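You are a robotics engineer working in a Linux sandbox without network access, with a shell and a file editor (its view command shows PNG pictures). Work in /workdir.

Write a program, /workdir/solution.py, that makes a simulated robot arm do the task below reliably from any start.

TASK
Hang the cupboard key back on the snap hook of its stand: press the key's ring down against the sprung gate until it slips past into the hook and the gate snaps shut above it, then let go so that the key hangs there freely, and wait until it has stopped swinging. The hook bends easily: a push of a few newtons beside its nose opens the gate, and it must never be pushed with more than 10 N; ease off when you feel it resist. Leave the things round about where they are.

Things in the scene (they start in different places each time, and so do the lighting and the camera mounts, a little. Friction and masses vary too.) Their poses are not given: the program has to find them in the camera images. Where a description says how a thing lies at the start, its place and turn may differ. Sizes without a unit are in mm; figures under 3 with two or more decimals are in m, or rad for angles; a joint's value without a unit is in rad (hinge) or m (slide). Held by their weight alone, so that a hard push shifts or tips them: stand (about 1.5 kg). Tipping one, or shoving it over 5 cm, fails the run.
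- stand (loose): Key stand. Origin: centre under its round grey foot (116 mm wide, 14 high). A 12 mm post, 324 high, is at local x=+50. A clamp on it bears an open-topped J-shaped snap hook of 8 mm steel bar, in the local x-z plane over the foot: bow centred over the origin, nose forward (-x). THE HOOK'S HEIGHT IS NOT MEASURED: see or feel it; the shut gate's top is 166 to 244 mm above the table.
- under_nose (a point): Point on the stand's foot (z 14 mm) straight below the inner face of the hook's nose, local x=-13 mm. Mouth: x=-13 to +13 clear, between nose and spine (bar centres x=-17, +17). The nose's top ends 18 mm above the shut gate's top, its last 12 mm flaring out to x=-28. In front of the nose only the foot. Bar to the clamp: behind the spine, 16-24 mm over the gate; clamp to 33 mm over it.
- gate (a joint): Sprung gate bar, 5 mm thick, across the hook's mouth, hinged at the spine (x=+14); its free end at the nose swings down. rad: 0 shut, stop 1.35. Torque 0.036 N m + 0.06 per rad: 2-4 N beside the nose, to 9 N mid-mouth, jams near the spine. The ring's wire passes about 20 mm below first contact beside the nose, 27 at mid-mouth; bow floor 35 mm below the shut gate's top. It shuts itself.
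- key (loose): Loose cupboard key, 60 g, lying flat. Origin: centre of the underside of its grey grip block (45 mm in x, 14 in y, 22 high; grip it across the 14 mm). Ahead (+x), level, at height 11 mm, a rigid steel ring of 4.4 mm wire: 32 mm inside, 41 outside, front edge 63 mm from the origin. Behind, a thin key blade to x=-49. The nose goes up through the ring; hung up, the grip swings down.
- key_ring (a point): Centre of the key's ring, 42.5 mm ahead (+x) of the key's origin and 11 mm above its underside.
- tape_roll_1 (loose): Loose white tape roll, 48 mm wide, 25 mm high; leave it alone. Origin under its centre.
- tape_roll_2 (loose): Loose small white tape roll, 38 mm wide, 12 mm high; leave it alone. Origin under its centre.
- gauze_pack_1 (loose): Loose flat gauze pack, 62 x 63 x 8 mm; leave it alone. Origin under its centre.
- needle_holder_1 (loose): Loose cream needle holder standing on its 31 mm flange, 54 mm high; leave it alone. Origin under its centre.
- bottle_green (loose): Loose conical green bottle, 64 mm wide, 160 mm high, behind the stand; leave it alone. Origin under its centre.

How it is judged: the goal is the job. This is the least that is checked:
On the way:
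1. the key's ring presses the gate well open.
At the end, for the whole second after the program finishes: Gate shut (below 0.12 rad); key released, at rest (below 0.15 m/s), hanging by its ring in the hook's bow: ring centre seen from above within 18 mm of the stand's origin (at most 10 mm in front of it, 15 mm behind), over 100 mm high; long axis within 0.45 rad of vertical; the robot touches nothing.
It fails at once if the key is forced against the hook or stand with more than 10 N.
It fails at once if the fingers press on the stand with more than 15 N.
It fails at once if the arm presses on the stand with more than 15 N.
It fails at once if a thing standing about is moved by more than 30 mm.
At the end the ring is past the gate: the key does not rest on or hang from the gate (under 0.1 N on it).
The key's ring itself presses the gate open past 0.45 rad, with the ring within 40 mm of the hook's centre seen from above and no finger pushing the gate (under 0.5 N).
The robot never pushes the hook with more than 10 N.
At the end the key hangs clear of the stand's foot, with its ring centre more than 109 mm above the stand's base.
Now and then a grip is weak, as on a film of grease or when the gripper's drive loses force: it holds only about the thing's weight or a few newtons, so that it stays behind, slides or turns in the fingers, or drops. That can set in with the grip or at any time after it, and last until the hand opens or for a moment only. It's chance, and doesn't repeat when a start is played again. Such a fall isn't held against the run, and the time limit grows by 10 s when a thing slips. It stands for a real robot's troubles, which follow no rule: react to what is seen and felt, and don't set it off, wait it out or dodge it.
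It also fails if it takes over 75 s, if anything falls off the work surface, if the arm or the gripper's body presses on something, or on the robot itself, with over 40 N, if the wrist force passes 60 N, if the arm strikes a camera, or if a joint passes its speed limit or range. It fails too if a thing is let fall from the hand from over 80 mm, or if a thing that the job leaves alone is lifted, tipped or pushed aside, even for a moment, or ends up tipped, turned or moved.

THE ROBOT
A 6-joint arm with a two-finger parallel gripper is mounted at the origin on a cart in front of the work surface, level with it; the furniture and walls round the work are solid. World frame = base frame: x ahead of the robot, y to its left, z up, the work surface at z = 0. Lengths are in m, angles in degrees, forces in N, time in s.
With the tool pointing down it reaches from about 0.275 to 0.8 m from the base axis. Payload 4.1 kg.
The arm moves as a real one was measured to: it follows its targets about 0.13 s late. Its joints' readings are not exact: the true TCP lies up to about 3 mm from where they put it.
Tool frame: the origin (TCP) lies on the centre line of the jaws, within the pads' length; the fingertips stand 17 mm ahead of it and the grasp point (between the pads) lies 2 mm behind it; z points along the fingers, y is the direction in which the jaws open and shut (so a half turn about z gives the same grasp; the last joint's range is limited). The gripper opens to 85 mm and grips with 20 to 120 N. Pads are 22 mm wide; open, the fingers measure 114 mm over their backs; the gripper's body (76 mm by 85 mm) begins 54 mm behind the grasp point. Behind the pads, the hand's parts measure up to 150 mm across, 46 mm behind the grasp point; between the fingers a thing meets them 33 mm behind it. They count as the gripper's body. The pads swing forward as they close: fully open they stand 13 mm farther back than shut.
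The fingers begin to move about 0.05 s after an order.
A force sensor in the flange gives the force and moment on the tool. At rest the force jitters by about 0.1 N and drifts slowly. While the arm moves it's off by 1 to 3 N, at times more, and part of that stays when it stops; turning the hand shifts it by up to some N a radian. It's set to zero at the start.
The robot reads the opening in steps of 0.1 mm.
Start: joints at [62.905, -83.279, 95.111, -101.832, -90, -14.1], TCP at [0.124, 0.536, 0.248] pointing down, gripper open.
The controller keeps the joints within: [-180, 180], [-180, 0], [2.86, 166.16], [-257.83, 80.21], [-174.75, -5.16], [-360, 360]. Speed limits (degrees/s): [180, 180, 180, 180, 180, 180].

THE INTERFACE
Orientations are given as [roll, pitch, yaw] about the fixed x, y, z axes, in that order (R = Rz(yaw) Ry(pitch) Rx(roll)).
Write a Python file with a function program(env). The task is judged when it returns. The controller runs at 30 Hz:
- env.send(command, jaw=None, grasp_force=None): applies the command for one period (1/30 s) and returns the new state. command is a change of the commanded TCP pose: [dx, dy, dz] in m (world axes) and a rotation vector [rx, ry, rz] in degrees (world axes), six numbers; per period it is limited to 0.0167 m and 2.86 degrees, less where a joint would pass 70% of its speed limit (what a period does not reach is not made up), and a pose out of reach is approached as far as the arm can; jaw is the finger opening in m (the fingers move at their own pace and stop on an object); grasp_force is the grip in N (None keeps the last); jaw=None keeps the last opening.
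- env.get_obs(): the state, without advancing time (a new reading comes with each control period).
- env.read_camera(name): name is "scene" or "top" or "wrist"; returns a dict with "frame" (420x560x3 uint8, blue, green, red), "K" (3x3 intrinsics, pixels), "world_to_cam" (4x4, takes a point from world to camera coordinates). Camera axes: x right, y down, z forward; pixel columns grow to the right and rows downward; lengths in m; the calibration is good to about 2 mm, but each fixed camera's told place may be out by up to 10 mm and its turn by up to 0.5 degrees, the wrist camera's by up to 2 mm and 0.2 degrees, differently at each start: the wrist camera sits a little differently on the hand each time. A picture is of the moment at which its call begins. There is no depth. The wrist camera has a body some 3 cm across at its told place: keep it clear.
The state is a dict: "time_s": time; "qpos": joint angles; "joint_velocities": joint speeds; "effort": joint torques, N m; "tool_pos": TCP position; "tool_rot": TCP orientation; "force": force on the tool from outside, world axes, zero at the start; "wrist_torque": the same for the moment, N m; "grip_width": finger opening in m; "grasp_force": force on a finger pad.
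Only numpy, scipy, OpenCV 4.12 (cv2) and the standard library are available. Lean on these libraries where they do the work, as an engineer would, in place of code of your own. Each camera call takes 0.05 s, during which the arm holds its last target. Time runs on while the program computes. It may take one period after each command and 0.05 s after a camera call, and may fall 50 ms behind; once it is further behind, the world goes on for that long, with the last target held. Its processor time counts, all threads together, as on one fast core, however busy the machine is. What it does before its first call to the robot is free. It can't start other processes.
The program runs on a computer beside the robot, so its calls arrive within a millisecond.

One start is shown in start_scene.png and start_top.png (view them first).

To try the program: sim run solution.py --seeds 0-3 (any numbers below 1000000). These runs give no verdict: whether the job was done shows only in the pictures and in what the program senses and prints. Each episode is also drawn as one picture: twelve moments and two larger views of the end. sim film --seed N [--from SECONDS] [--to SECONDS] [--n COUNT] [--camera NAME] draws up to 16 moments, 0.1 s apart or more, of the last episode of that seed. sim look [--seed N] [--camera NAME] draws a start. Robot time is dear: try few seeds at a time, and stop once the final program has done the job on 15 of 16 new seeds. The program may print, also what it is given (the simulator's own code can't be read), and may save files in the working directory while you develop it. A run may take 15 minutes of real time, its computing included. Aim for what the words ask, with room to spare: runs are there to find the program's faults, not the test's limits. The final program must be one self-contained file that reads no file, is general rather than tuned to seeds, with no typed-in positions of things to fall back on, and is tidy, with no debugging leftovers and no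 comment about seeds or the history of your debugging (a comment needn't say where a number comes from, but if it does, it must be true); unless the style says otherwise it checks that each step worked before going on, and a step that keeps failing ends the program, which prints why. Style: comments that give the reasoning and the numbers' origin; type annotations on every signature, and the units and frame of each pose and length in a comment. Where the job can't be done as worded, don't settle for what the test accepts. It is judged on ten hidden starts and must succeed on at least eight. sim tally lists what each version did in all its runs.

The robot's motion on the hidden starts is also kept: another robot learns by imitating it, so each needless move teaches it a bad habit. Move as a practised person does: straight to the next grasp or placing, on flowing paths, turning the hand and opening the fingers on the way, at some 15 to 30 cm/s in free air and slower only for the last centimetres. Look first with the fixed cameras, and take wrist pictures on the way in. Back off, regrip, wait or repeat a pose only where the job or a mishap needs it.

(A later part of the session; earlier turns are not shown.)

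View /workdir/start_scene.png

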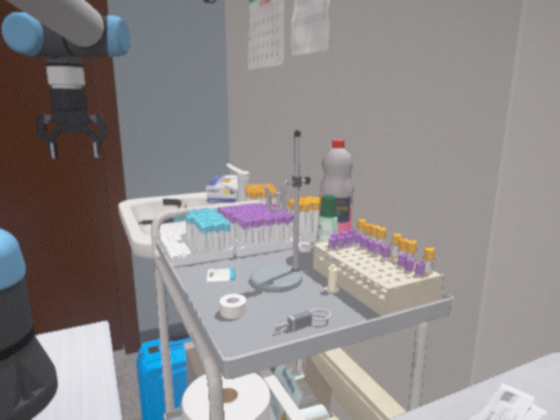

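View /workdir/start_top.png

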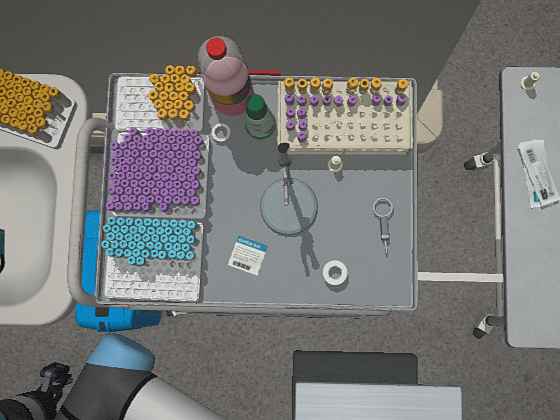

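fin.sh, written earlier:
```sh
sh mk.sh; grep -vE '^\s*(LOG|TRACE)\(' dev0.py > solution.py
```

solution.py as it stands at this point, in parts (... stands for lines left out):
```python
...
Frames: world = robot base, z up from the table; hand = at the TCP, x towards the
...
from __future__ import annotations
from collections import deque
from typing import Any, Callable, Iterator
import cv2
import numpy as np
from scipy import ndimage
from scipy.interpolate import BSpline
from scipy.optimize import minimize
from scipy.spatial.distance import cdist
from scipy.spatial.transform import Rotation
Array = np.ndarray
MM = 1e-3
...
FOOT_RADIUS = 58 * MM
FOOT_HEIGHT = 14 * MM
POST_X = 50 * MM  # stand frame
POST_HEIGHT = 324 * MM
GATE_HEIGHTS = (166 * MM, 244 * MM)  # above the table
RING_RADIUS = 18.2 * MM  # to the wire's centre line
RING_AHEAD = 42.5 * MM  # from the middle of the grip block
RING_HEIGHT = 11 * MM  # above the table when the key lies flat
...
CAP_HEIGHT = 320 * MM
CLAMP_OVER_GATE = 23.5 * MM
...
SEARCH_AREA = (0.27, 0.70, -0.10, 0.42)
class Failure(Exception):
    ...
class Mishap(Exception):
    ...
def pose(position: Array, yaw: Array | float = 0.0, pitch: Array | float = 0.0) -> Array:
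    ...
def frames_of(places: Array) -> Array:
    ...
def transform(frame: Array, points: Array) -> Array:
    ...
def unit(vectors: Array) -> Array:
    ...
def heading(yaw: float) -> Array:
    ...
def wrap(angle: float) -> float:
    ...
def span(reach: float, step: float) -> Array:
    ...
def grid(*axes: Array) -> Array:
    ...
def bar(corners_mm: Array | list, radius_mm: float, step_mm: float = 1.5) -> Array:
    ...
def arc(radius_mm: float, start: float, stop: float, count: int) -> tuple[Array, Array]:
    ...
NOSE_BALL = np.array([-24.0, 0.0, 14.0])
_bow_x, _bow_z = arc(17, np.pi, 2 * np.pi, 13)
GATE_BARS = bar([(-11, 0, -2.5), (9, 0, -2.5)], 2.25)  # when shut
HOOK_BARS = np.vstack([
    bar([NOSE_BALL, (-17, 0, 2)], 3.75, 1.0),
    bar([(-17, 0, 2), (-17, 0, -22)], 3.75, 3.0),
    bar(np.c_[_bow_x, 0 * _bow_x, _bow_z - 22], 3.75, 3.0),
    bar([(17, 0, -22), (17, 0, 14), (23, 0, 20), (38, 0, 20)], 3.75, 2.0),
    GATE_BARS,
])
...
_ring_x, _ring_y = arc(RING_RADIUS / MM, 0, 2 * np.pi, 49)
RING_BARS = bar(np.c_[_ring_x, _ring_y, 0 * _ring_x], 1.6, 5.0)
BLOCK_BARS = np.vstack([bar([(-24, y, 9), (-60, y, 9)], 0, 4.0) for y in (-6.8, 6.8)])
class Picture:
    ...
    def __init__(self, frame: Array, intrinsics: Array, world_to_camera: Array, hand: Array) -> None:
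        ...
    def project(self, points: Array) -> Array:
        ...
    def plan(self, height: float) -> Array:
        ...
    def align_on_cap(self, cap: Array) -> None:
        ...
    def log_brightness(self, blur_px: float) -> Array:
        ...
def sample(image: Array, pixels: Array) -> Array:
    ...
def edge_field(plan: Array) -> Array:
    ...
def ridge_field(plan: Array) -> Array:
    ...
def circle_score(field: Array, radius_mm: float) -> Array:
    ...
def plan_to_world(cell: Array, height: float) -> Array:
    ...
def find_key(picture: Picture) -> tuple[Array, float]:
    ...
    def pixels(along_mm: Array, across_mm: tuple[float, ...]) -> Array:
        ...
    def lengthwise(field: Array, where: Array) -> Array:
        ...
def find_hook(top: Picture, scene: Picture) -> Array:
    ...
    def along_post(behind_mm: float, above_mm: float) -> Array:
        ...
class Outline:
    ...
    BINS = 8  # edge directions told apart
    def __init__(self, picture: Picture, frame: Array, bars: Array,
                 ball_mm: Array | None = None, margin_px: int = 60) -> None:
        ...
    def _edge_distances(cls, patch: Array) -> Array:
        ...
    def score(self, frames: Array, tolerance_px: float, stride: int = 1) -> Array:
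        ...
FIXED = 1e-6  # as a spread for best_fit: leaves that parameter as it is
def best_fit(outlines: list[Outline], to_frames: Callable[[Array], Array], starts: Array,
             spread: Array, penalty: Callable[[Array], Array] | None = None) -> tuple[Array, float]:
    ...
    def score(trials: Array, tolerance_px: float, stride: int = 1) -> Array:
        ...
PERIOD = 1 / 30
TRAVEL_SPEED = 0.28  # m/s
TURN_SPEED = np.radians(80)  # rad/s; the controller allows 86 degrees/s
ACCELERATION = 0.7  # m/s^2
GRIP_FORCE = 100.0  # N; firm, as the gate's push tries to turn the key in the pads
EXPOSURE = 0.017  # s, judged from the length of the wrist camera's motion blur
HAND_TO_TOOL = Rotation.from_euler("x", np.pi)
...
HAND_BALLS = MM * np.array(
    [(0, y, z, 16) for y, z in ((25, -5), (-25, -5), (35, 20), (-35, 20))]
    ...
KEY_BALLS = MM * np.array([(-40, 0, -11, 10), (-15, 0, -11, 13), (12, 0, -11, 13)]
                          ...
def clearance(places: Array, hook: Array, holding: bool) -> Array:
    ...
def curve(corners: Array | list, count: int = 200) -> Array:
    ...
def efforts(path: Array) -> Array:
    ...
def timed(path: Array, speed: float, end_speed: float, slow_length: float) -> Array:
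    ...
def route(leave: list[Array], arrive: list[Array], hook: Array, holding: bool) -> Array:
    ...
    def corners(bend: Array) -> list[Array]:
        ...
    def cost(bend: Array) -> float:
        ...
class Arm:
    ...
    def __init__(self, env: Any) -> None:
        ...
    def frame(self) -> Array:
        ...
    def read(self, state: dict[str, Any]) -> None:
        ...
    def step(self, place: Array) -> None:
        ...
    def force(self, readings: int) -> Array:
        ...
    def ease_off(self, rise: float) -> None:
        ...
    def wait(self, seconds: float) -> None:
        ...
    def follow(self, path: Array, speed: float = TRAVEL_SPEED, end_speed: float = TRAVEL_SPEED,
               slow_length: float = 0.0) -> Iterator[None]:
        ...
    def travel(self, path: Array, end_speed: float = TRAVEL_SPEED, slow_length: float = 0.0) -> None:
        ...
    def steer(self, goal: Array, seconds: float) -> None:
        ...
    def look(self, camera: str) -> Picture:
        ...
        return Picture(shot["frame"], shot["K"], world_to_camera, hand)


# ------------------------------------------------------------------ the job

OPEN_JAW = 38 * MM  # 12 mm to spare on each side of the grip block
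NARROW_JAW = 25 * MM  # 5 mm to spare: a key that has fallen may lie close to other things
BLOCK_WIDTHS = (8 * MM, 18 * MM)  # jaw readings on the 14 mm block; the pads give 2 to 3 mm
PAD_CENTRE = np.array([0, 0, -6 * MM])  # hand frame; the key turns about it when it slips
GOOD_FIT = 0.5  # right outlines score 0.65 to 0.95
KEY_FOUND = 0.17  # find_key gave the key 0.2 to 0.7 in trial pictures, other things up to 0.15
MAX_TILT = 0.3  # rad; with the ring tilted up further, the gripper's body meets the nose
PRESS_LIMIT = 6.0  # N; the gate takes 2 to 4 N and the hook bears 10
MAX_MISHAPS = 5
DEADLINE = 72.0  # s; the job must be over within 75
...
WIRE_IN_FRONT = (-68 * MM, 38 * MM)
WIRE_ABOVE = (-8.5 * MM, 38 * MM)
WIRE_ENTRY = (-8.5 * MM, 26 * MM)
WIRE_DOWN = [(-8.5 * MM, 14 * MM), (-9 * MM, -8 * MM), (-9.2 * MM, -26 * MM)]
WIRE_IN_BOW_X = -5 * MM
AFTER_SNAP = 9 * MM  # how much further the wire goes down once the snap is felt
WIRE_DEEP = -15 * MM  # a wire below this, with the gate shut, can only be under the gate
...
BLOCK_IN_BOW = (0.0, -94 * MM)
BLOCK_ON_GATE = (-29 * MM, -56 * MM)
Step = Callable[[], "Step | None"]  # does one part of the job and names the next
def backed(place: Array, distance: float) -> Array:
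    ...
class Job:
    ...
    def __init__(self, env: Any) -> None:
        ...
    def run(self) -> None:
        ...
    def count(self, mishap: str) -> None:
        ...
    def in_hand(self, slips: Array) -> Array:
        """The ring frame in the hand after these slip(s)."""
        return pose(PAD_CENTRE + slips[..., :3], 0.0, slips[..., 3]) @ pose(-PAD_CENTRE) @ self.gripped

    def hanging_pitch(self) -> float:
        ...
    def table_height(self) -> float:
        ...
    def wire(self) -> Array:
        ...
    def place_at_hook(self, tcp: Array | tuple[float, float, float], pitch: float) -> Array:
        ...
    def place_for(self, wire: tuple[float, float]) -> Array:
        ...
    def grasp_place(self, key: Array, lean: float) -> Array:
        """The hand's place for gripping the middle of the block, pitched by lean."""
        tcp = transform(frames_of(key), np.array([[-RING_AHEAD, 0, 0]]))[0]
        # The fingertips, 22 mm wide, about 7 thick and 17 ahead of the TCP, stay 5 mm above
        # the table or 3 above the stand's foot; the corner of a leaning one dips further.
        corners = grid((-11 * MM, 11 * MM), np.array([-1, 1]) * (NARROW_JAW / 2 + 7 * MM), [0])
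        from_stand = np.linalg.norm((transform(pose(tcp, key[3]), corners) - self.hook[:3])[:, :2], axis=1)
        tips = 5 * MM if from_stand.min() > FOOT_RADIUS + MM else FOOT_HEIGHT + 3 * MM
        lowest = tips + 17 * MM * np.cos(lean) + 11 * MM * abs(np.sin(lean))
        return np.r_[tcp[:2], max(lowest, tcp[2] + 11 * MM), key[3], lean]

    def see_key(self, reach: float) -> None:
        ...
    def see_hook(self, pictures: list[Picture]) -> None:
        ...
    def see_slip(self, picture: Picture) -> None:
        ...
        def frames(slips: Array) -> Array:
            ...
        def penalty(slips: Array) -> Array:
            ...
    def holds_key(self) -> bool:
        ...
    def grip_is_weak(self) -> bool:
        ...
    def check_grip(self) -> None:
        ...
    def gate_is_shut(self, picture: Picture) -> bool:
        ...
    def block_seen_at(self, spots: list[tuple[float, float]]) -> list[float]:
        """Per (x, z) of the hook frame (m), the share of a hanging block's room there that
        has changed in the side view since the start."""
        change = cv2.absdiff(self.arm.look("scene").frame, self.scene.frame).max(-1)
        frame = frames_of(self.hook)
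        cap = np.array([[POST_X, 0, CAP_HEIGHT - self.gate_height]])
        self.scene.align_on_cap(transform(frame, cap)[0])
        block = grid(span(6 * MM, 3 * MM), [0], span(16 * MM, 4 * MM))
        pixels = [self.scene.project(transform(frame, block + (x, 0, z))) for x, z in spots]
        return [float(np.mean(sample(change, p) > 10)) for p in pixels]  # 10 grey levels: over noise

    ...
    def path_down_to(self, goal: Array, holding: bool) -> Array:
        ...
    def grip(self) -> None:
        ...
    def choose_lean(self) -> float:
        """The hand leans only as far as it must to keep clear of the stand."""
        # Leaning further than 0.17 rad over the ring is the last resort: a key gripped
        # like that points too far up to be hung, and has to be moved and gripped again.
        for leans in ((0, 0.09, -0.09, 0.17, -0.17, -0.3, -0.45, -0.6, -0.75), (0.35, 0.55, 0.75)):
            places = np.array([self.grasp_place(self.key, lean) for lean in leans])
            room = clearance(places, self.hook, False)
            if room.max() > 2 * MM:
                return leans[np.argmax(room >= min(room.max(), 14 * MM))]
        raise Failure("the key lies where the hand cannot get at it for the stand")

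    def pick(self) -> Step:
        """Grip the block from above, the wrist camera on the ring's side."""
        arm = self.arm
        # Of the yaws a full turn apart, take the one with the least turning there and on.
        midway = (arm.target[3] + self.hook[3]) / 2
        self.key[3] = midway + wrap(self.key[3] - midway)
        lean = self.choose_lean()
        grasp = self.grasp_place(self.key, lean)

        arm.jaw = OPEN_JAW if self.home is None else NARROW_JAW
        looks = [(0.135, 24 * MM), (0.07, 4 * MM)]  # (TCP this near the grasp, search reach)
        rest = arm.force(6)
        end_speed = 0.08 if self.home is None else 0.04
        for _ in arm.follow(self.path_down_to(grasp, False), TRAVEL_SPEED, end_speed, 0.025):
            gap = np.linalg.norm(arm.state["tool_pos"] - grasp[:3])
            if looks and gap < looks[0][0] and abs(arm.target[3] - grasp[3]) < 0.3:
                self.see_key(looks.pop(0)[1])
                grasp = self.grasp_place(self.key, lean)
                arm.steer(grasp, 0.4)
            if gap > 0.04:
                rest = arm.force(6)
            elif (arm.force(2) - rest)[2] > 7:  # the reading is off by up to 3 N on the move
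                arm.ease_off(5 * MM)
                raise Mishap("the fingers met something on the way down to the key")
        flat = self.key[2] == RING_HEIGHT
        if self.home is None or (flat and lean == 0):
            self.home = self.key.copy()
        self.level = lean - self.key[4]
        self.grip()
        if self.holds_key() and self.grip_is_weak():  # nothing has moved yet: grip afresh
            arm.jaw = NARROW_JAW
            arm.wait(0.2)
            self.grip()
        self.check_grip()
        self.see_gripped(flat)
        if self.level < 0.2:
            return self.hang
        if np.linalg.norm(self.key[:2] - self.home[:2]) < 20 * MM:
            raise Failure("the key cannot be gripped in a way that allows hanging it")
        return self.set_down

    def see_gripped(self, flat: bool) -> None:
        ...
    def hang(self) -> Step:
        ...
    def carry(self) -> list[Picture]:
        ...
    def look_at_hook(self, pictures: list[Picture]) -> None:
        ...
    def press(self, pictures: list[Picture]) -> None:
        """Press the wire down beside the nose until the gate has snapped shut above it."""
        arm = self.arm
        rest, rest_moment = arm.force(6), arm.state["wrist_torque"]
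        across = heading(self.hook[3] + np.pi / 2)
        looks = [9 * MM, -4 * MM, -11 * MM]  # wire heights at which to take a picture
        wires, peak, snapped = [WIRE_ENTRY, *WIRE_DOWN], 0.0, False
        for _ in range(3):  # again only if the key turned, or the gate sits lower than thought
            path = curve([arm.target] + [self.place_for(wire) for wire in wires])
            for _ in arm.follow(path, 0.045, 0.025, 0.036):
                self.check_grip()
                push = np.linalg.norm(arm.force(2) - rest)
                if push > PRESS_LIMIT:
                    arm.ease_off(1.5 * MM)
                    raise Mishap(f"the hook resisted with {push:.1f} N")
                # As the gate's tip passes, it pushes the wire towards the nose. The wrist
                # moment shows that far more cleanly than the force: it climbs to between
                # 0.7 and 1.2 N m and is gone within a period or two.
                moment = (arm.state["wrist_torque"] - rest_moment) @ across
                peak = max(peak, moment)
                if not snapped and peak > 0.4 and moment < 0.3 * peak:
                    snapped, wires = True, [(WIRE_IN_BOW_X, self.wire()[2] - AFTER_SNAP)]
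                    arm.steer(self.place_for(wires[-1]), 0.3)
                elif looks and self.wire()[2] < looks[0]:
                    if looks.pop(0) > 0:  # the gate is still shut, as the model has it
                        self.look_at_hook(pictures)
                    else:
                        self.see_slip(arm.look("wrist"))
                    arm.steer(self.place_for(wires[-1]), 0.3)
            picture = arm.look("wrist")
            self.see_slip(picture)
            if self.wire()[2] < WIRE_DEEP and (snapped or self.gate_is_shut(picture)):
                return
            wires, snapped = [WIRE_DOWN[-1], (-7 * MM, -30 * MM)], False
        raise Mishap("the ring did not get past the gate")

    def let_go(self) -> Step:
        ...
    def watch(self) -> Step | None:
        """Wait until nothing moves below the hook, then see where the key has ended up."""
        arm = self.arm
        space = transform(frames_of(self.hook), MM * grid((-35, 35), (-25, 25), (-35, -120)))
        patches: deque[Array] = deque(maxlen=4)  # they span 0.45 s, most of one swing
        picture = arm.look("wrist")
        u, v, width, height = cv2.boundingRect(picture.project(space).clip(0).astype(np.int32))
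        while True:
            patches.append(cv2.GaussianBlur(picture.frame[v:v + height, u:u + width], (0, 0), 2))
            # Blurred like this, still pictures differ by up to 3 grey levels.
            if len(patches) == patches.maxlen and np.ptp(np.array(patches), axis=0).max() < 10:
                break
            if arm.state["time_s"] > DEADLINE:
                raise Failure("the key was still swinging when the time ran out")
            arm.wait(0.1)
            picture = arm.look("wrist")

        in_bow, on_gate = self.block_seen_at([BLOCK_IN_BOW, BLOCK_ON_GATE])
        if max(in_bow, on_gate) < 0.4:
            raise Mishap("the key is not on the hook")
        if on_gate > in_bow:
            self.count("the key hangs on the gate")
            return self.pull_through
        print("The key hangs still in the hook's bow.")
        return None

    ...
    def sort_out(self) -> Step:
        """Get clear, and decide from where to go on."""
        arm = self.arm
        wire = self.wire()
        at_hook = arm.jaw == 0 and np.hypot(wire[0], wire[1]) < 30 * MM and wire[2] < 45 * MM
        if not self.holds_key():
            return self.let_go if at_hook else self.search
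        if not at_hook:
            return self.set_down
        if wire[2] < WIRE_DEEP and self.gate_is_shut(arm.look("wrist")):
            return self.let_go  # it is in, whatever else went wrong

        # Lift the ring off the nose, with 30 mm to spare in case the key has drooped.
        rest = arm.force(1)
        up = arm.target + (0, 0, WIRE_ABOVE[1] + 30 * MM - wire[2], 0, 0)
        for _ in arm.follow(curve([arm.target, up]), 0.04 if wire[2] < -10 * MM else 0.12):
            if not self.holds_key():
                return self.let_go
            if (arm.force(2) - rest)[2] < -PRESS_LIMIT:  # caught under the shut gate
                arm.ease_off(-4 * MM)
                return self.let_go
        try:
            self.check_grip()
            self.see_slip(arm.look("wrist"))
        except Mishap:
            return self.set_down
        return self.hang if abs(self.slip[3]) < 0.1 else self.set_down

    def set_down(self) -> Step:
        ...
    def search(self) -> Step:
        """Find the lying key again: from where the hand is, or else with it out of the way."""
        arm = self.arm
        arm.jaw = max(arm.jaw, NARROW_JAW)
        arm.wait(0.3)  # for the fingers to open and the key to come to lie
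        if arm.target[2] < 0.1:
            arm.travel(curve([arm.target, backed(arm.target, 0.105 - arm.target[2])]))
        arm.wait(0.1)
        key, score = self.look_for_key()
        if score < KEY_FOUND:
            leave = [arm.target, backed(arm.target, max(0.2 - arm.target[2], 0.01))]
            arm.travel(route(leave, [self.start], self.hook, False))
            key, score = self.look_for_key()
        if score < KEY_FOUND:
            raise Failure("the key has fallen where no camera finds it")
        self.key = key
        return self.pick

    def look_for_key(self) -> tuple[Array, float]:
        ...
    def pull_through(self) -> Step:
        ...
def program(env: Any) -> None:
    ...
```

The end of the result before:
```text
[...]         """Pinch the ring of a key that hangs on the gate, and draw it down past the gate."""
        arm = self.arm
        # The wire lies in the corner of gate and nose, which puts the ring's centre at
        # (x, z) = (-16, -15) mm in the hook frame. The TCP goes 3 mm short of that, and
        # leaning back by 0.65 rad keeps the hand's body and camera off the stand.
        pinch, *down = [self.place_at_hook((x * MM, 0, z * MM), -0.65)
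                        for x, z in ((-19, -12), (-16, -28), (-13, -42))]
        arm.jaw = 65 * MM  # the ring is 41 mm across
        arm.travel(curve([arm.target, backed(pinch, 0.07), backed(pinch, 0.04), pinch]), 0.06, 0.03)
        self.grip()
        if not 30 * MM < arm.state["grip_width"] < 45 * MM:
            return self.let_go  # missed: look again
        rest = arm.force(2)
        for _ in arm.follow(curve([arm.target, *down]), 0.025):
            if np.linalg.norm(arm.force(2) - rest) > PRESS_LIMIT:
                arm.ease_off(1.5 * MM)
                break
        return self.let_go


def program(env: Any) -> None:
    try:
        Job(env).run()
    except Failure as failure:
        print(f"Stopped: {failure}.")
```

```bash
cd /workdir; python3 -c "
import pickle,numpy as np,cv2
d=pickle.load(open('d/r_d3916.pkl','rb'))
W=[c['frame'] for n,o,c in d['pics'] if n=='wrist'];T=[c['frame'] for n,o,c in d['pics'] if n=='top']
cv2.imwrite('a.png',np.hstack([cv2.resize(W[3],None,fx=1.5,fy=1.5),cv2.resize(T[-1][170:320,260:410],(630,630),interpolation=cv2.INTER_CUBIC)]))"
```

View /workdir/a.png

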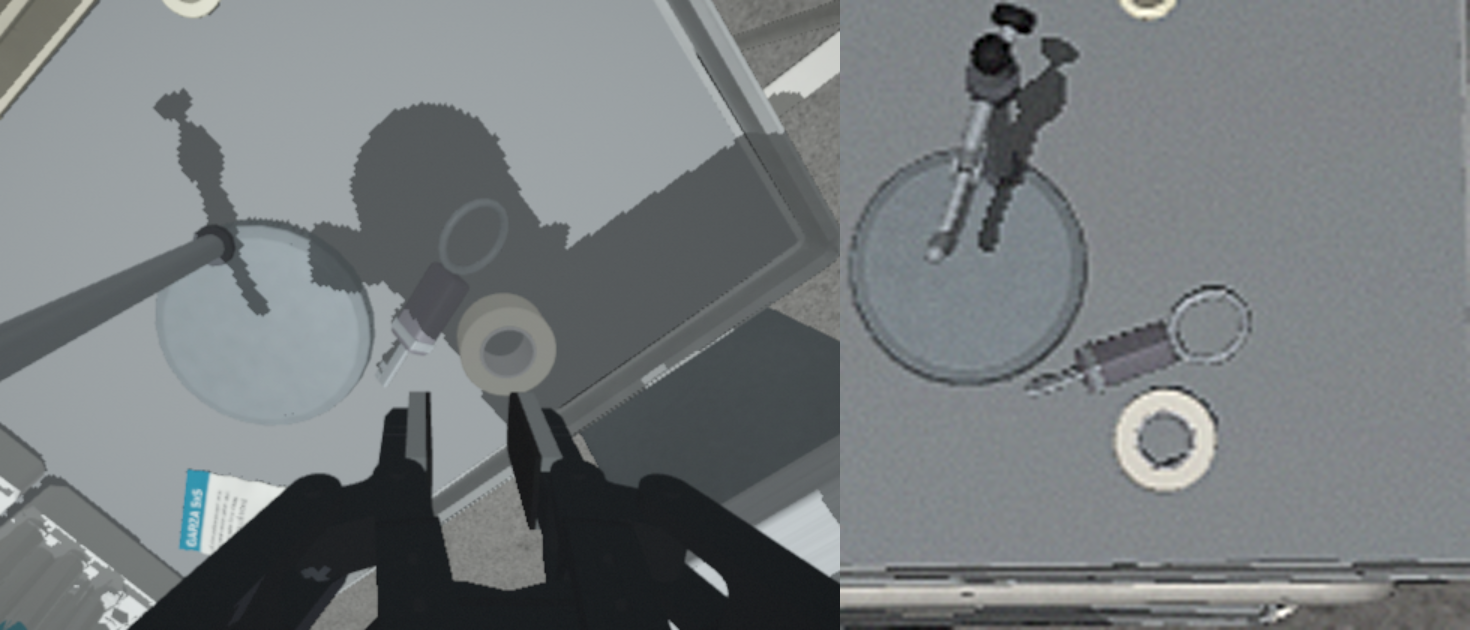

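```bash
cd /workdir; python3 - <<'E'
s=open('p3_task.py').read()
def rep(a,b):
    global s
    assert a in s,a
    s=s.replace(a,b)
rep("        at_hook = arm.jaw == 0 and np.hypot(wire[0], wire[1]) < 30 * MM and wire[2] < 45 * MM\n","        at_hook = arm.jaw == 0 and np.hypot(*wire[:2]) < 30 * MM and abs(wire[2]) < 45 * MM\n")
rep("        return pose(PAD_CENTRE + slips[..., :3], 0.0, slips[..., 3]) @ pose(-PAD_CENTRE) @ self.gripped\n","        moved = pose(PAD_CENTRE + slips[..., :3], 0.0, slips[..., 3]) @ pose(-PAD_CENTRE)\n        return moved @ self.gripped\n")
rep('''        corners = grid((-11 * MM, 11 * MM), np.array([-1, 1]) * (NARROW_JAW / 2 + 7 * MM), [0])
        from_stand = np.linalg.norm((transform(pose(tcp, key[3]), corners) - self.hook[:3])[:, :2], axis=1)
''','''        back = NARROW_JAW / 2 + 7 * MM
        corners = transform(pose(tcp, key[3]), grid((-11 * MM, 11 * MM), (-back, back), [0]))
        from_stand = np.linalg.norm(corners[:, :2] - self.hook[:2], axis=1)
''')
rep("for p in pixels]  # 10 grey levels: over noise","for p in pixels]  # in grey levels")
rep("the key lies where the hand cannot get at it for the stand","the stand keeps the hand from getting at the key")
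rep("the key has fallen where no camera finds it","no camera finds the fallen key lying flat")
rep("        end_speed = 0.08 if self.home is None else 0.04\n","        end_speed = 0.08 if self.home is None else 0.04  # m/s\n")
rep("            for _ in arm.follow(path, 0.045, 0.025, 0.036):","            # At 25 mm/s the lagging arm is 3 mm behind its target, which ease_off takes back.\n            for _ in arm.follow(path, speed=0.045, end_speed=0.025, slow_length=0.036):")
rep('''        # Leaning further than''','''        # 14 mm is room enough for the last, slow centimetres; less will do if need be.
        # Leaning further than''')
rep('''        """Wait until nothing moves below the hook, then see where the key has ended up."""''','''        """Wait until nothing moves below the hook (some 10 s), then see where the key is."""''')
rep("        space = transform(","        # The room in which the key can swing: hook frame, mm.\n        space = transform(")
rep("BLOCK_WIDTHS = (8 * MM, 18 * MM)  # jaw readings on the 14 mm block; the pads give 2 to 3 mm","BLOCK_WIDTHS = (8 * MM, 18 * MM)  # jaw readings on the 14 mm block, into which the pads sink")
open('p3_task.py','w').write(s)
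E
sh fin.sh; sed -n '1,/^# -* the job/p' solution.py; awk 'length>100{print FNR": "length}' solution.py
```

```text
"""Hang the cupboard key on the snap hook of its stand.

The fixed cameras give the key's and the stand's rough poses. Wrist pictures taken on
the way refine them, and measure how the key sits in the fingers. The ring is then
lowered over the hook's nose and pressed through the gate, watching the wrist moment.

Units: metres, radians, newtons and seconds, unless a name or comment says otherwise.
Frames: world = robot base, z up from the table; hand = at the TCP, x towards the
wrist camera, z back along the fingers (up, as a rule); hook = the stand's axes, origin
raised to the shut gate's top; ring = the key's axes, origin at the ring's centre.
A "place" is a frame's pose in the world, written as (x, y, z, yaw, pitch).
"""
from __future__ import annotations

from collections import deque
from typing import Any, Callable, Iterator

import cv2
import numpy as np
from scipy import ndimage
from scipy.interpolate import BSpline
from scipy.optimize import minimize
from scipy.spatial.distance import cdist
from scipy.spatial.transform import Rotation

Array = np.ndarray
MM = 1e-3

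# Sizes from the task's description, in m.
FOOT_RADIUS = 58 * MM
FOOT_HEIGHT = 14 * MM
POST_X = 50 * MM  # stand frame
POST_HEIGHT = 324 * MM
GATE_HEIGHTS = (166 * MM, 244 * MM)  # above the table
RING_RADIUS = 18.2 * MM  # to the wire's centre line
RING_AHEAD = 42.5 * MM  # from the middle of the grip block
RING_HEIGHT = 11 * MM  # above the table when the key lies flat

# The middles of the two dark parts on the post, m. With these values, the gate heights
# read off the side view agreed with those felt in trial runs to about 1 mm.
CAP_HEIGHT = 320 * MM
CLAMP_OVER_GATE = 23.5 * MM

# The part of the world (x from, x to, y from, y to, in m) that the plan views cover:
# the cart's top with a margin.
SEARCH_AREA = (0.27, 0.70, -0.10, 0.42)


class Failure(Exception):
    """The job cannot be finished; the message says why."""


class Mishap(Exception):
    """A step went wrong in a way that another attempt may put right."""


# ------------------------------------------------------------------ geometry


def pose(position: Array, yaw: Array | float = 0.0, pitch: Array | float = 0.0) -> Array:
    """4x4 pose(s) at position (m), turned by Rz(yaw) Ry(pitch); pitch > 0 dips +x."""
    position = np.asarray(position, float)
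    result = np.zeros(position.shape[:-1] + (4, 4))
    cy, sy, cp, sp = np.cos(yaw), np.sin(yaw), np.cos(pitch), np.sin(pitch)
    rows = ((cy * cp, -sy, cy * sp), (sy * cp, cy, sy * sp), (-sp, 0.0, cp))
    for i, row in enumerate(rows):
        for j, value in enumerate(row):
            result[..., i, j] = value
    result[..., :3, 3] = position
    result[..., 3, 3] = 1.0
    return result


def frames_of(places: Array) -> Array:
    """4x4 pose(s) of place(s)."""
    return pose(places[..., :3], places[..., 3], places[..., 4])


def transform(frame: Array, points: Array) -> Array:
    """Points (n x 3, m) given in frame(s), expressed in the frame's parent."""
    return points @ frame[..., :3, :3].swapaxes(-1, -2) + frame[..., None, :3, 3]


def unit(vectors: Array) -> Array:
    return vectors / np.maximum(np.linalg.norm(vectors, axis=-1, keepdims=True), 1e-12)


def heading(yaw: float) -> Array:
    """Level unit vector at this yaw, world axes."""
    return np.array([np.cos(yaw), np.sin(yaw), 0.0])


def wrap(angle: float) -> float:
    return (angle + np.pi) % (2 * np.pi) - np.pi


def span(reach: float, step: float) -> Array:
    """Values from -reach to reach, step apart."""
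    return step * np.arange(-round(reach / step), round(reach / step) + 1)


def grid(*axes: Array) -> Array:
    """All combinations of the axes' values, one per row."""
    return np.stack(np.meshgrid(*axes, indexing="ij"), -1).reshape(-1, len(axes))


def bar(corners_mm: Array | list, radius_mm: float, step_mm: float = 1.5) -> Array:
    """A round bar along a polyline, as rows (centre xyz, tangent xyz, radius) in m."""
    corners = np.asarray(corners_mm, float)
    rows = []
    for a, b in zip(corners[:-1], corners[1:]):
        count = max(1, round(np.linalg.norm(b - a) / step_mm))
        for t in (np.arange(count) + 0.5) / count:
            rows.append(np.r_[(a + t * (b - a)) * MM, unit(b - a), radius_mm * MM])
    return np.array(rows)


def arc(radius_mm: float, start: float, stop: float, count: int) -> tuple[Array, Array]:
    """The two coordinates (mm) of count points on a circular arc."""
    angles = np.linspace(start, stop, count)
    return radius_mm * np.cos(angles), radius_mm * np.sin(angles)


# ------------------------------------------------------------------ shape models

# A round bar darkens towards its rim, so the edges found lie a little inside it. The
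# radii below are those that matched wrist pictures best: 3.75 for 4, 2.25 for 2.5 and
# 1.6 for the ring's 2.2.

# Hook frame, mm. The nose ends in a ball of the bar's radius, 18 high and 28 forward.
NOSE_BALL = np.array([-24.0, 0.0, 14.0])
_bow_x, _bow_z = arc(17, np.pi, 2 * np.pi, 13)
GATE_BARS = bar([(-11, 0, -2.5), (9, 0, -2.5)], 2.25)  # when shut
HOOK_BARS = np.vstack([
    bar([NOSE_BALL, (-17, 0, 2)], 3.75, 1.0),
    bar([(-17, 0, 2), (-17, 0, -22)], 3.75, 3.0),
    bar(np.c_[_bow_x, 0 * _bow_x, _bow_z - 22], 3.75, 3.0),
    bar([(17, 0, -22), (17, 0, 14), (23, 0, 20), (38, 0, 20)], 3.75, 2.0),
    GATE_BARS,
])

# Ring frame, mm: the ring, the long upper edges of the grip block, and the blade.
_ring_x, _ring_y = arc(RING_RADIUS / MM, 0, 2 * np.pi, 49)
RING_BARS = bar(np.c_[_ring_x, _ring_y, 0 * _ring_x], 1.6, 5.0)
BLOCK_BARS = np.vstack([bar([(-24, y, 9), (-60, y, 9)], 0, 4.0) for y in (-6.8, 6.8)])


# ------------------------------------------------------------------ pictures


class Picture:
    """One camera frame with its calibration."""

    def __init__(self, frame: Array, intrinsics: Array, world_to_camera: Array, hand: Array) -> None:
        self.frame = frame
        self.matrix = intrinsics @ world_to_camera[:3]
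        self.eye = np.linalg.inv(world_to_camera)[:3, 3]  # world, m
        self.hand = hand  # the hand's world pose at that moment

    def project(self, points: Array) -> Array:
        """Pixel (column, row) of world points (m)."""
        image = points @ self.matrix[:, :3].T + self.matrix[:, 3]
        return image[..., :2] / np.maximum(image[..., 2:], 1e-6)

    def plan(self, height: float) -> Array:
        """SEARCH_AREA at this height (m), 1 mm a pixel; rows run along x, columns y.

        What the camera does not see is blue, a colour that nothing looked for has.
        """
        x0, x1, y0, y1 = SEARCH_AREA
        to_world = np.array([[0, MM, x0], [MM, 0, y0], [0, 0, height], [0, 0, 1]])
        size = (round((y1 - y0) / MM), round((x1 - x0) / MM))
        return cv2.warpPerspective(self.frame, self.matrix @ to_world, size,
                                   flags=cv2.INTER_CUBIC | cv2.WARP_INVERSE_MAP,
                                   borderValue=(255, 0, 0))

    def align_on_cap(self, cap: Array) -> None:
        """Shift the calibration so that the post's black cap is seen at cap (world, m).

        That cancels, near the stand, the error in a fixed camera's told pose.
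        """
        shifts = grid(*[span(15, 0.5)] * 2)  # pixels
        shift = shifts[sample(self.log_brightness(1.2), self.project(cap) + shifts).argmin()]
        self.matrix[:2] += np.outer(shift, self.matrix[2])

    def log_brightness(self, blur_px: float) -> Array:
        value = self.frame.max(-1).astype(np.float32)
        return np.log(cv2.GaussianBlur(value, (0, 0), blur_px) + 1)


def sample(image: Array, pixels: Array) -> Array:
    """Interpolated values at (column, row) positions."""
    return ndimage.map_coordinates(image, [pixels[..., 1], pixels[..., 0]], order=1,
                                   mode="nearest")


# ------------------------------------------------------------------ rough search
# Everything here is grey on grey under changing light, so the search goes by the
# direction of edges and ridges, not by colour. A direction field holds, per pixel,
# strength (0..1) times (cos, sin) of twice the angle of the edge's or ridge's normal.


def edge_field(plan: Array) -> Array:
    smooth = cv2.GaussianBlur(np.log(plan.astype(np.float32) + 10), (0, 0), 0.8)
    dx, dy = (cv2.Sobel(smooth, -1, *order, scale=1 / 8) for order in ((0, 1), (1, 0)))
    xx, yy, xy = (cv2.transform(p, np.full((1, 3), 1 / 3)) for p in (dx * dx, dy * dy, dx * dy))
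    return np.stack([xx - yy, 2 * xy]) / (xx + yy + 0.02**2)  # 2 % a mm counts half


def ridge_field(plan: Array) -> Array:
    """Thin bright lines: the ring's wire is one, its shadow is not."""
    grey = np.log(cv2.cvtColor(plan, cv2.COLOR_BGR2GRAY).astype(np.float32) + 10)
    smooth = cv2.GaussianBlur(grey, (0, 0), 1.0)
    xx, yy, xy = (cv2.Sobel(smooth, -1, *order, scale=1 / 4)
                  for order in ((0, 2), (2, 0), (1, 1)))
    spread = np.hypot(xx - yy, 2 * xy) + 1e-9
    bend = np.maximum(spread - xx - yy, 0) / 2
    strength = bend**2 / (bend**2 + 0.015**2)
    return np.stack([yy - xx, -2 * xy]) * strength / spread


def circle_score(field: Array, radius_mm: float) -> Array:
    """How well (-1..1) the field follows a circle of this radius round each pixel."""
    reach = int(radius_mm) + 3
    x, y = np.mgrid[-reach:reach + 1, -reach:reach + 1].astype(np.float32)
    weight = np.exp(-(np.hypot(x, y) - radius_mm) ** 2)
    weight /= weight.sum()
    angle = 2 * np.arctan2(y, x)
    return (cv2.filter2D(field[0], -1, weight * np.cos(angle))
            + cv2.filter2D(field[1], -1, weight * np.sin(angle)))


def plan_to_world(cell: Array, height: float) -> Array:
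    return np.array([SEARCH_AREA[0] + cell[0] * MM, SEARCH_AREA[2] + cell[1] * MM, height])


def find_key(picture: Picture) -> tuple[Array, float]:
    """The place of the lying key's ring frame, and a score from 0 to 1.

    Tape rolls and tube racks also make rings of a sort. So the ring must be whole, it
    must have the block's straight sides and the blade next to it, and all must be grey.
    """
    plan = picture.plan(RING_HEIGHT)
    edges, ridges = edge_field(plan), ridge_field(plan)
    coloured = (cv2.cvtColor(plan, cv2.COLOR_BGR2HSV)[..., 1] > 80).astype(np.float32)
    coloured[[0, -1]] = coloured[:, [0, -1]] = 1  # and so is all beyond the plan's border
    rings = circle_score(ridges, RING_RADIUS / MM) * (cv2.blur(coloured, (35, 35)) < 0.1)
    peaks = np.argwhere(rings == cv2.dilate(rings, np.ones((9, 9), np.uint8)))
    peaks = peaks[np.argsort(-rings[tuple(peaks.T)])[:6]]
    yaws = np.radians(np.arange(0, 360, 2.0))
    turns = pose(np.zeros((len(yaws), 3)), yaws)

    def pixels(along_mm: Array, across_mm: tuple[float, ...]) -> Array:
        """Per peak and yaw, the plan's pixels at these points of the ring frame."""
        points = transform(turns, grid(along_mm, across_mm, [0.0]))[..., :2]
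        return (peaks[:, None, None] + points)[..., ::-1]

    def lengthwise(field: Array, where: Array) -> Array:
        return -(sample(field[0], where).mean(-1) * np.cos(2 * yaws)
                 + sample(field[1], where).mean(-1) * np.sin(2 * yaws))

    # A ring is as good as its worst half; its wire runs across each radius.
    wire = -lengthwise(ridges, pixels(np.array([RING_RADIUS / MM]), (0,)))
    whole = ndimage.uniform_filter1d(wire, len(yaws) // 2, mode="wrap").min(1, keepdims=True)
    block = np.arange(-60, -22, 4.0)
    sides = np.minimum(*(lengthwise(edges, pixels(block, (y,))) for y in (-7, 7)))
    blade = lengthwise(ridges, pixels(np.arange(-88, -68, 4.0), (0,)))
    grey = sample(coloured, pixels(np.arange(-88, -22, 4.0), (-6, 0, 6))).mean(-1) < 0.1
    scores = whole.clip(0) * (0.7 * sides + 0.3 * blade).clip(0) * grey
    best, turn = np.unravel_index(scores.argmax(), scores.shape)
    return np.r_[plan_to_world(peaks[best], RING_HEIGHT), yaws[turn], 0], float(scores.max())


def find_hook(top: Picture, scene: Picture) -> Array:
    """The place of the hook frame, good to some 15 mm sideways and 2 mm in height."""
    rim_height = FOOT_HEIGHT - 3 * MM  # the rim is chamfered
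    rims = circle_score(edge_field(top.plan(rim_height)), FOOT_RADIUS / MM - 0.5)
    if rims.max() < 0.3:
        raise Failure("the stand's foot is not to be seen from above")
    centre = plan_to_world(np.unravel_index(rims.argmax(), rims.shape), 0.0)

    # The post's black cap is the darkest spot on the circle where it can be.
    yaws = np.radians(np.arange(-180, 180))
    caps = transform(pose(np.tile(centre, (len(yaws), 1)), yaws),
                     np.array([[POST_X, 0, CAP_HEIGHT]]))[:, 0]
    best = sample(top.log_brightness(2.0), top.project(caps)).argmin()
    yaw, cap = yaws[best], caps[best]

    # From the side, measure down from the cap to the dark clamp and its black knob.
    scene.align_on_cap(cap)
    brightness = scene.log_brightness(1.2)
    gates = np.arange(GATE_HEIGHTS[0] - 5 * MM, GATE_HEIGHTS[1] + 5 * MM, 0.5 * MM)

    def along_post(behind_mm: float, above_mm: float) -> Array:
        points = np.tile(cap + behind_mm * MM * heading(yaw), (len(gates), 1))
        points[:, 2] = gates + CLAMP_OVER_GATE + above_mm * MM
        return sample(brightness, scene.project(points))

    clamp = np.mean([along_post(*p) for p in grid((-5, 0, 5), (-5, 0, 5))], axis=0)
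    contrast = clamp - (along_post(0, 18) + along_post(0, -18)) / 2 + 0.3 * along_post(28, 0)
    return np.r_[centre[:2], gates[contrast.argmin()], yaw, 0]


# ------------------------------------------------------------------ fitting outlines


class Outline:
    """A model's outline in one picture, scored by oriented chamfer matching."""

    BINS = 8  # edge directions told apart

    def __init__(self, picture: Picture, frame: Array, bars: Array,
                 ball_mm: Array | None = None, margin_px: int = 60) -> None:
        """frame is the model's expected world pose; ball_mm rounds off the first bar."""
        self.picture = picture
        eye = transform(np.linalg.inv(frame), picture.eye[None])[0]
        centres, tangents, radii = bars[:, :3], bars[:, 3:6], bars[:, 6:]
        sideways = unit(np.cross(tangents, centres - eye)) * radii
        points = np.vstack([centres + sideways, centres - sideways])
        tangents = np.vstack([tangents, tangents])
        if ball_mm is not None:
            sight = unit(ball_mm * MM - eye)
            first = unit(np.cross(sight, (0, 1, 0)))
            outward = np.column_stack(arc(1, 0, 2 * np.pi, 33))[1:] @ [first, np.cross(sight, first)]
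            points = np.vstack([points, ball_mm * MM + outward * radii[0]])
            tangents = np.vstack([tangents, np.cross(sight, outward)])

        # Drop the points whose line of sight passes through another part of the model.
        rays = unit(points - eye)
        depth = rays @ (centres - eye).T
        miss = np.sum((centres - eye) ** 2, axis=1) - depth**2
        nearer = depth < np.linalg.norm(points - eye, axis=1)[:, None] + radii.T
< truncated lines 333-335 >
...e.frame.shape[1::-1])
        keep &= np.all((pixels > 3) & (pixels < size - 3), axis=1)
        self.points = points[keep]  # model frame, m
        if keep.sum() < 10:
            raise Mishap("what is looked for lies outside the wrist camera's view")
        pixels = pixels[keep]
        along = picture.project(transform(frame, self.points + 0.1 * MM * tangents[keep])) - pixels
        normal = np.arctan2(along[:, 0], -along[:, 1])
        self.bins = np.round(normal / np.pi * self.BINS).astype(int) % self.BINS
        self.weights = np.sum(along**2, axis=1)  # a bar seen end on says little

        self.corner = np.maximum(pixels.min(0) - margin_px, 0).astype(int)
        far = np.minimum(pixels.max(0) + margin_px, size).astype(int)
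        self.distances = self._edge_distances(
            picture.frame[self.corner[1]:far[1], self.corner[0]:far[0]])

    @classmethod
    def _edge_distances(cls, patch: Array) -> Array:
        """Per direction, each pixel's distance to the nearest edge of that direction."""
        smooth = cv2.GaussianBlur(patch.astype(np.float32), (0, 0), 0.7)
        dx, dy = (cv2.Sobel(smooth, -1, *order, scale=8) for order in ((1, 0), (0, 1)))
        strongest = (dx * dx + dy * dy).argmax(-1)[..., None]
        dx, dy = (np.take_along_axis(d, strongest, -1)[..., 0] for d in (dx, dy))
        # Thresholds: 1.5 and 3 grey levels a pixel (Sobel's gain is 8, times the scale).
        edges = cv2.Canny(dx.astype(np.int16), dy.astype(np.int16), 96, 192, L2gradient=True) > 0
        rows, columns = np.nonzero(edges)
        direction = np.arctan2(dy[edges], dx[edges]) / np.pi * cls.BINS
        result = np.empty((cls.BINS,) + edges.shape, np.float32)
        for k in range(cls.BINS):
            near = np.abs((direction - k + cls.BINS / 2) % cls.BINS - cls.BINS / 2) < 1.0
            blank = np.ones(edges.shape, np.uint8)
            blank[rows[near], columns[near]] = 0
            result[k] = np.minimum(cv2.distanceTransform(blank, cv2.DIST_L2, 3), 50)
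        return result

    def score(self, frames: Array, tolerance_px: float, stride: int = 1) -> Array:
        """For each world pose, the share (0..1) of the outline that lies on edges."""
        cameras = (self.picture.matrix @ frames).astype(np.float32)
        points = np.c_[self.points, np.ones(len(self.points))][::stride].astype(np.float32)
        image = (cameras.reshape(-1, 4) @ points.T).reshape(len(frames), 3, -1)
        _, height, width = self.distances.shape
        column = np.clip(image[:, 0] / image[:, 2] - float(self.corner[0]), 0, width - 1)
        row = np.clip(image[:, 1] / image[:, 2] - float(self.corner[1]), 0, height - 1)
        row += (self.bins[::stride] * height).astype(np.float32)
        distance = cv2.remap(self.distances.reshape(-1, width), column, row, cv2.INTER_LINEAR)
        return np.average(1 / (1 + (distance / tolerance_px) ** 2), 1, self.weights[::stride])


FIXED = 1e-6  # as a spread for best_fit: leaves that parameter as it is


def best_fit(outlines: list[Outline], to_frames: Callable[[Array], Array], starts: Array,
             spread: Array, penalty: Callable[[Array], Array] | None = None) -> tuple[Array, float]:
    """The parameters that lay the outlines on their pictures' edges, and their score.

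    The best few of starts are each improved by the cross-entropy method, which needs
    no gradients and scores its trials in batches: fast enough to run while moving.
    spread is each parameter's first step; penalty marks down unlikely parameters.
    """
    def score(trials: Array, tolerance_px: float, stride: int = 1) -> Array:
        frames = to_frames(trials)
        scores = np.mean([o.score(frames, tolerance_px, stride) for o in outlines], axis=0)
        return scores if penalty is None else scores - penalty(trials)

    rough = score(starts, 3.0, 3)
    noise = np.random.default_rng(0).standard_normal((7, 120, len(spread)))
    results = []
    for _ in range(3):
        centre, root = starts[rough.argmax()], np.diag(spread)
        rough[np.all(np.abs(starts - centre) <= 2.5 * spread, axis=1)] = -np.inf
        for draw, tolerance_px in zip(noise, np.geomspace(2.5, 1.2, len(noise))):
            trials = centre + draw @ root.T
            elite = trials[np.argsort(-score(trials, tolerance_px))[:15]]
            root = np.linalg.cholesky((elite - centre).T @ (elite - centre) / len(elite))
            centre = elite.mean(0)
        results.append((centre, float(score(centre[None], 1.5)[0])))
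    return max(results, key=lambda result: result[1])


# ------------------------------------------------------------------ paths

PERIOD = 1 / 30
TRAVEL_SPEED = 0.28  # m/s
TURN_SPEED = np.radians(80)  # rad/s; the controller allows 86 degrees/s
ACCELERATION = 0.7  # m/s^2
GRIP_FORCE = 100.0  # N; firm, as the gate's push tries to turn the key in the pads
EXPOSURE = 0.017  # s, judged from the length of the wrist camera's motion blur
HAND_TO_TOOL = Rotation.from_euler("x", np.pi)

# Balls (x, y, z, radius; hand frame, m) that cover the hand with its jaws half open,
# the wrist camera (where its calibration puts it) with its bracket, and the last link.
HAND_BALLS = MM * np.array(
    [(0, y, z, 16) for y, z in ((25, -5), (-25, -5), (35, 20), (-35, 20))]
    + [(0, y, 50, 25) for y in (-42, 0, 42)]
    + [(0, 0, z, 44) for z in range(85, 290, 25)]
    + [(83, 15, 125, 22), (58, 8, 135, 20)])
# The same for the key, from its blade's end to its ring (hand frame, m).
KEY_BALLS = MM * np.array([(-40, 0, -11, 10), (-15, 0, -11, 13), (12, 0, -11, 13)]
                          + [(42.5 + x, y, -11, 4) for x, y in zip(*arc(18, -2.4, 2.4, 7))])


def clearance(places: Array, hook: Array, holding: bool) -> Array:
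    """Per place, the gap (m) between the stand and the hand, wrist and held key."""
    frames = frames_of(places)
    balls = np.vstack([HAND_BALLS, KEY_BALLS]) if holding else HAND_BALLS
    # The wrist's housings, with the link lengths of a UR5e (they reproduce the TCP
    # from the joint readings to 1 mm): the first lies across the arm, 100 mm nearer
    # the base than the second, and reaches some 190 mm to the right.
    second = transform(frames, np.array([[0, 0, 0.256]]))[:, 0]
    base = (np.arctan2(second[:, 1], second[:, 0])
            - np.arcsin(np.minimum(0.1333 / np.hypot(second[:, 0], second[:, 1]), 1)))
    right = np.c_[np.sin(base), -np.cos(base), 0 * base]
    first = second - 0.0997 * unit(np.cross(frames[:, :3, 2], right))
    wrist = [(first + second) / 2] + [first + s * right for s in np.arange(-0.02, 0.16, 0.025)]
    centres = np.concatenate([transform(frames, balls[:, :3]), np.stack(wrist, 1)], axis=1)
    radii = np.r_[balls[:, 3], np.full(len(wrist), 45 * MM)]

    post = [(POST_X, 0, z - hook[2], 8 * MM) for z in np.linspace(0.02, POST_HEIGHT, 20)]
    fittings = MM * np.array([(-24, 0, 14, 5), (-15, 0, -5, 8), (0, 0, -22, 21),
                              (22, 0, 12, 12), (50, 0, 20, 17), (76, 0, 20, 12)])
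    stand = np.vstack([post, fittings])
    gaps = cdist(centres.reshape(-1, 3), transform(frames_of(hook), stand[:, :3])) - stand[:, 3]
    to_stand = (gaps.min(1).reshape(len(places), -1) - radii).min(1)
    # A hand that leans far back would fold the wrist against the robot's own column.
    return np.minimum(to_stand, np.hypot(first[:, 0], first[:, 1]) - 0.17)


def curve(corners: Array | list, count: int = 200) -> Array:
    """Places along a smooth curve from the first corner to the last that cuts the others."""
    corners = np.asarray(corners, float)
    degree = min(2, len(corners) - 1)
    knots = np.r_[np.zeros(degree), np.linspace(0, 1, len(corners) - degree + 1), np.ones(degree)]
    return BSpline(knots, corners, degree)(np.linspace(0, 1, count))


def efforts(path: Array) -> Array:
    """Each step's length (m), a turn counting as the way travelled in the same time."""
    steps = np.diff(path, axis=0)
    return np.maximum(np.linalg.norm(steps[:, :3], axis=1),
                      np.linalg.norm(steps[:, 3:], axis=1) * TRAVEL_SPEED / TURN_SPEED) + 1e-9


def timed(path: Array, speed: float, end_speed: float, slow_length: float) -> Array:
    """One place per control period; the last slow_length (m) is held to end_speed (m/s)."""
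    steps = efforts(path)
    way = np.r_[0, np.cumsum(steps)]
    limit = np.where(way[-1] - way < slow_length, end_speed, speed)
    bend = np.linalg.norm(np.diff(np.diff(path[:, :3], axis=0) / steps[:, None], axis=0), axis=1)
    limit[1:-1] = np.minimum(limit[1:-1], np.sqrt(1.5 * ACCELERATION * steps[1:] / (bend + 1e-9)))
    limit[[0, -1]] = 0
    # No point may be faster than the acceleration allows on the way from or to another.
    speeds = np.sqrt(np.min(limit**2 + 2 * ACCELERATION * np.abs(way[:, None] - way), axis=1))
    times = np.r_[0, np.cumsum(2 * steps / (speeds[:-1] + speeds[1:]))]
    ticks = np.linspace(0, times[-1], int(np.ceil(times[-1] / PERIOD)) + 1)[1:]
    return np.column_stack([np.interp(ticks, times, column) for column in path.T])


def route(leave: list[Array], arrive: list[Array], hook: Array, holding: bool) -> Array:
    """A short smooth path that starts along leave, ends along arrive, and clears the stand.

    One more corner between the two is free to bend it round the stand and to settle
    where on the way the hand turns.
    """
    middle = (leave[-1] + arrive[0]) / 2
    leg = arrive[0] - leave[-1]

    def corners(bend: Array) -> list[Array]:
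        back, up, along, turned = bend  # m, m, and two shares of the leg
        via = middle + np.r_[along * leg[:3], turned * leg[3:]]
        via[:3] += (0, 0, up) - back * heading(hook[3])
        return leave + [via] + arrive

    def cost(bend: Array) -> float:
        path = curve(corners(bend), 50)
        steps = efforts(path)
        # 35 mm covers the fixed cameras' error and the corners that the arm's lag cuts.
        # Being 20 mm short of it along 50 mm of the path is worth a detour of 0.2 m.
        short = np.maximum(35 * MM - clearance(path[1:], hook, holding), 0)
        return float(np.sum(steps * (1 + 1e4 * short**2)))

    start = min(grid((0, 0.08, 0.16), (0, 0.12), (-0.3, 0.1), (-0.4, 0, 0.35)), key=cost)
    simplex = np.vstack([start, start + np.diag([0.03, 0.03, 0.15, 0.15])])
    best = minimize(cost, start, method="Nelder-Mead",
                    bounds=[(0, 0.22), (0, 0.2), (-0.4, 0.25), (-0.5, 0.5)],
                    options={"initial_simplex": simplex, "maxfev": 90})
    path = curve(corners(best.x))
    if clearance(path, hook, holding).min() < -3 * MM:  # the balls err on the large side
        raise Failure("no way found that keeps the hand clear of the stand")
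    return path


class Arm:
    """The robot, commanded in places, with the latest readings."""

    def __init__(self, env: Any) -> None:
        self.env = env
        self.state = env.get_obs()
        self.target = np.r_[self.state["tool_pos"], np.radians(self.state["tool_rot"][2]), 0.0]
        self.jaw = self.state["grip_width"]  # ordered opening, m
        self.ahead = np.empty((0, 5))  # the places still to be commanded
        self.forces = deque([self.state["force"]], maxlen=6)  # world axes
        self.pad_forces = deque([self.state["grasp_force"]], maxlen=8)
        self.trail = deque([(self.state["time_s"], self.frame())] * 2, maxlen=2)

    def frame(self) -> Array:
        """The hand's measured pose in the world."""
        result = pose(self.state["tool_pos"])
        tool = Rotation.from_euler("xyz", self.state["tool_rot"], degrees=True)
        result[:3, :3] = (tool * HAND_TO_TOOL).as_matrix()
        return result

    def read(self, state: dict[str, Any]) -> None:
        if state["time_s"] > self.state["time_s"]:
            self.state = state
            self.forces.append(state["force"])
            self.pad_forces.append(state["grasp_force"])
            self.trail.append((state["time_s"], self.frame()))

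    def step(self, place: Array) -> None:
        before, after = (Rotation.from_euler("ZY", p[3:]) for p in (self.target, place))
        turn = (after * before.inv()).as_rotvec(degrees=True)
        self.read(self.env.send(np.r_[place[:3] - self.target[:3], turn], self.jaw, GRIP_FORCE))
        self.target = place.copy()

    def force(self, readings: int) -> Array:
        """Mean of the last few force readings (N, world axes), with the sensor's offset."""
        return np.mean(list(self.forces)[-readings:], axis=0)

    def ease_off(self, rise: float) -> None:
        """Take back at once the lead that the target has on the lagging arm, and rise (m)."""
        change = self.state["tool_pos"] + (0, 0, rise) - self.target[:3]
        change *= min(1, 15 * MM / np.linalg.norm(change))  # within one period's limit
        self.step(self.target + np.r_[change, 0, 0])

    def wait(self, seconds: float) -> None:
        for _ in range(round(seconds / PERIOD)):
            self.step(self.target)

    def follow(self, path: Array, speed: float = TRAVEL_SPEED, end_speed: float = TRAVEL_SPEED,
               slow_length: float = 0.0) -> Iterator[None]:
        """Move along path, handing control back after every period until the arm is there."""
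        self.ahead = timed(path, speed, end_speed, slow_length)
        while len(self.ahead):
            place, self.ahead = self.ahead[0], self.ahead[1:]
            self.step(place)
            yield
        for _ in range(3):  # the arm follows 0.13 s late
            self.step(self.target)
            yield

    def travel(self, path: Array, end_speed: float = TRAVEL_SPEED, slow_length: float = 0.0) -> None:
        """Move along path without looking up."""
        for _ in self.follow(path, TRAVEL_SPEED, end_speed, slow_length):
            pass

    def steer(self, goal: Array, seconds: float) -> None:
        """Bend the rest of the path, within about this time, so that it ends at goal."""
        if len(self.ahead):
            count = len(self.ahead)
            share = np.minimum(np.arange(1, count + 1) / min(count, seconds / PERIOD), 1)
            self.ahead = self.ahead + np.outer(share**2 * (3 - 2 * share), goal - self.ahead[-1])

    def look(self, camera: str) -> Picture:
        self.read(self.env.get_obs())
        shot, hand = self.env.read_camera(camera), self.frame()
        world_to_camera = shot["world_to_cam"]
        if camera == "wrist":
            # Motion blur trails over the exposure, so the picture's edges are where they
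            # were half an exposure earlier: take the hand and its camera back by as much.
            (then, before), (now, _) = self.trail
            earlier = hand + (before - hand) * EXPOSURE / 2 / max(now - then, PERIOD)
            world_to_camera, hand = world_to_camera @ hand @ np.linalg.inv(earlier), earlier
        return Picture(shot["frame"], shot["K"], world_to_camera, hand)


# ------------------------------------------------------------------ the job
154: 101
324: 101
585: 101
929: 101
```

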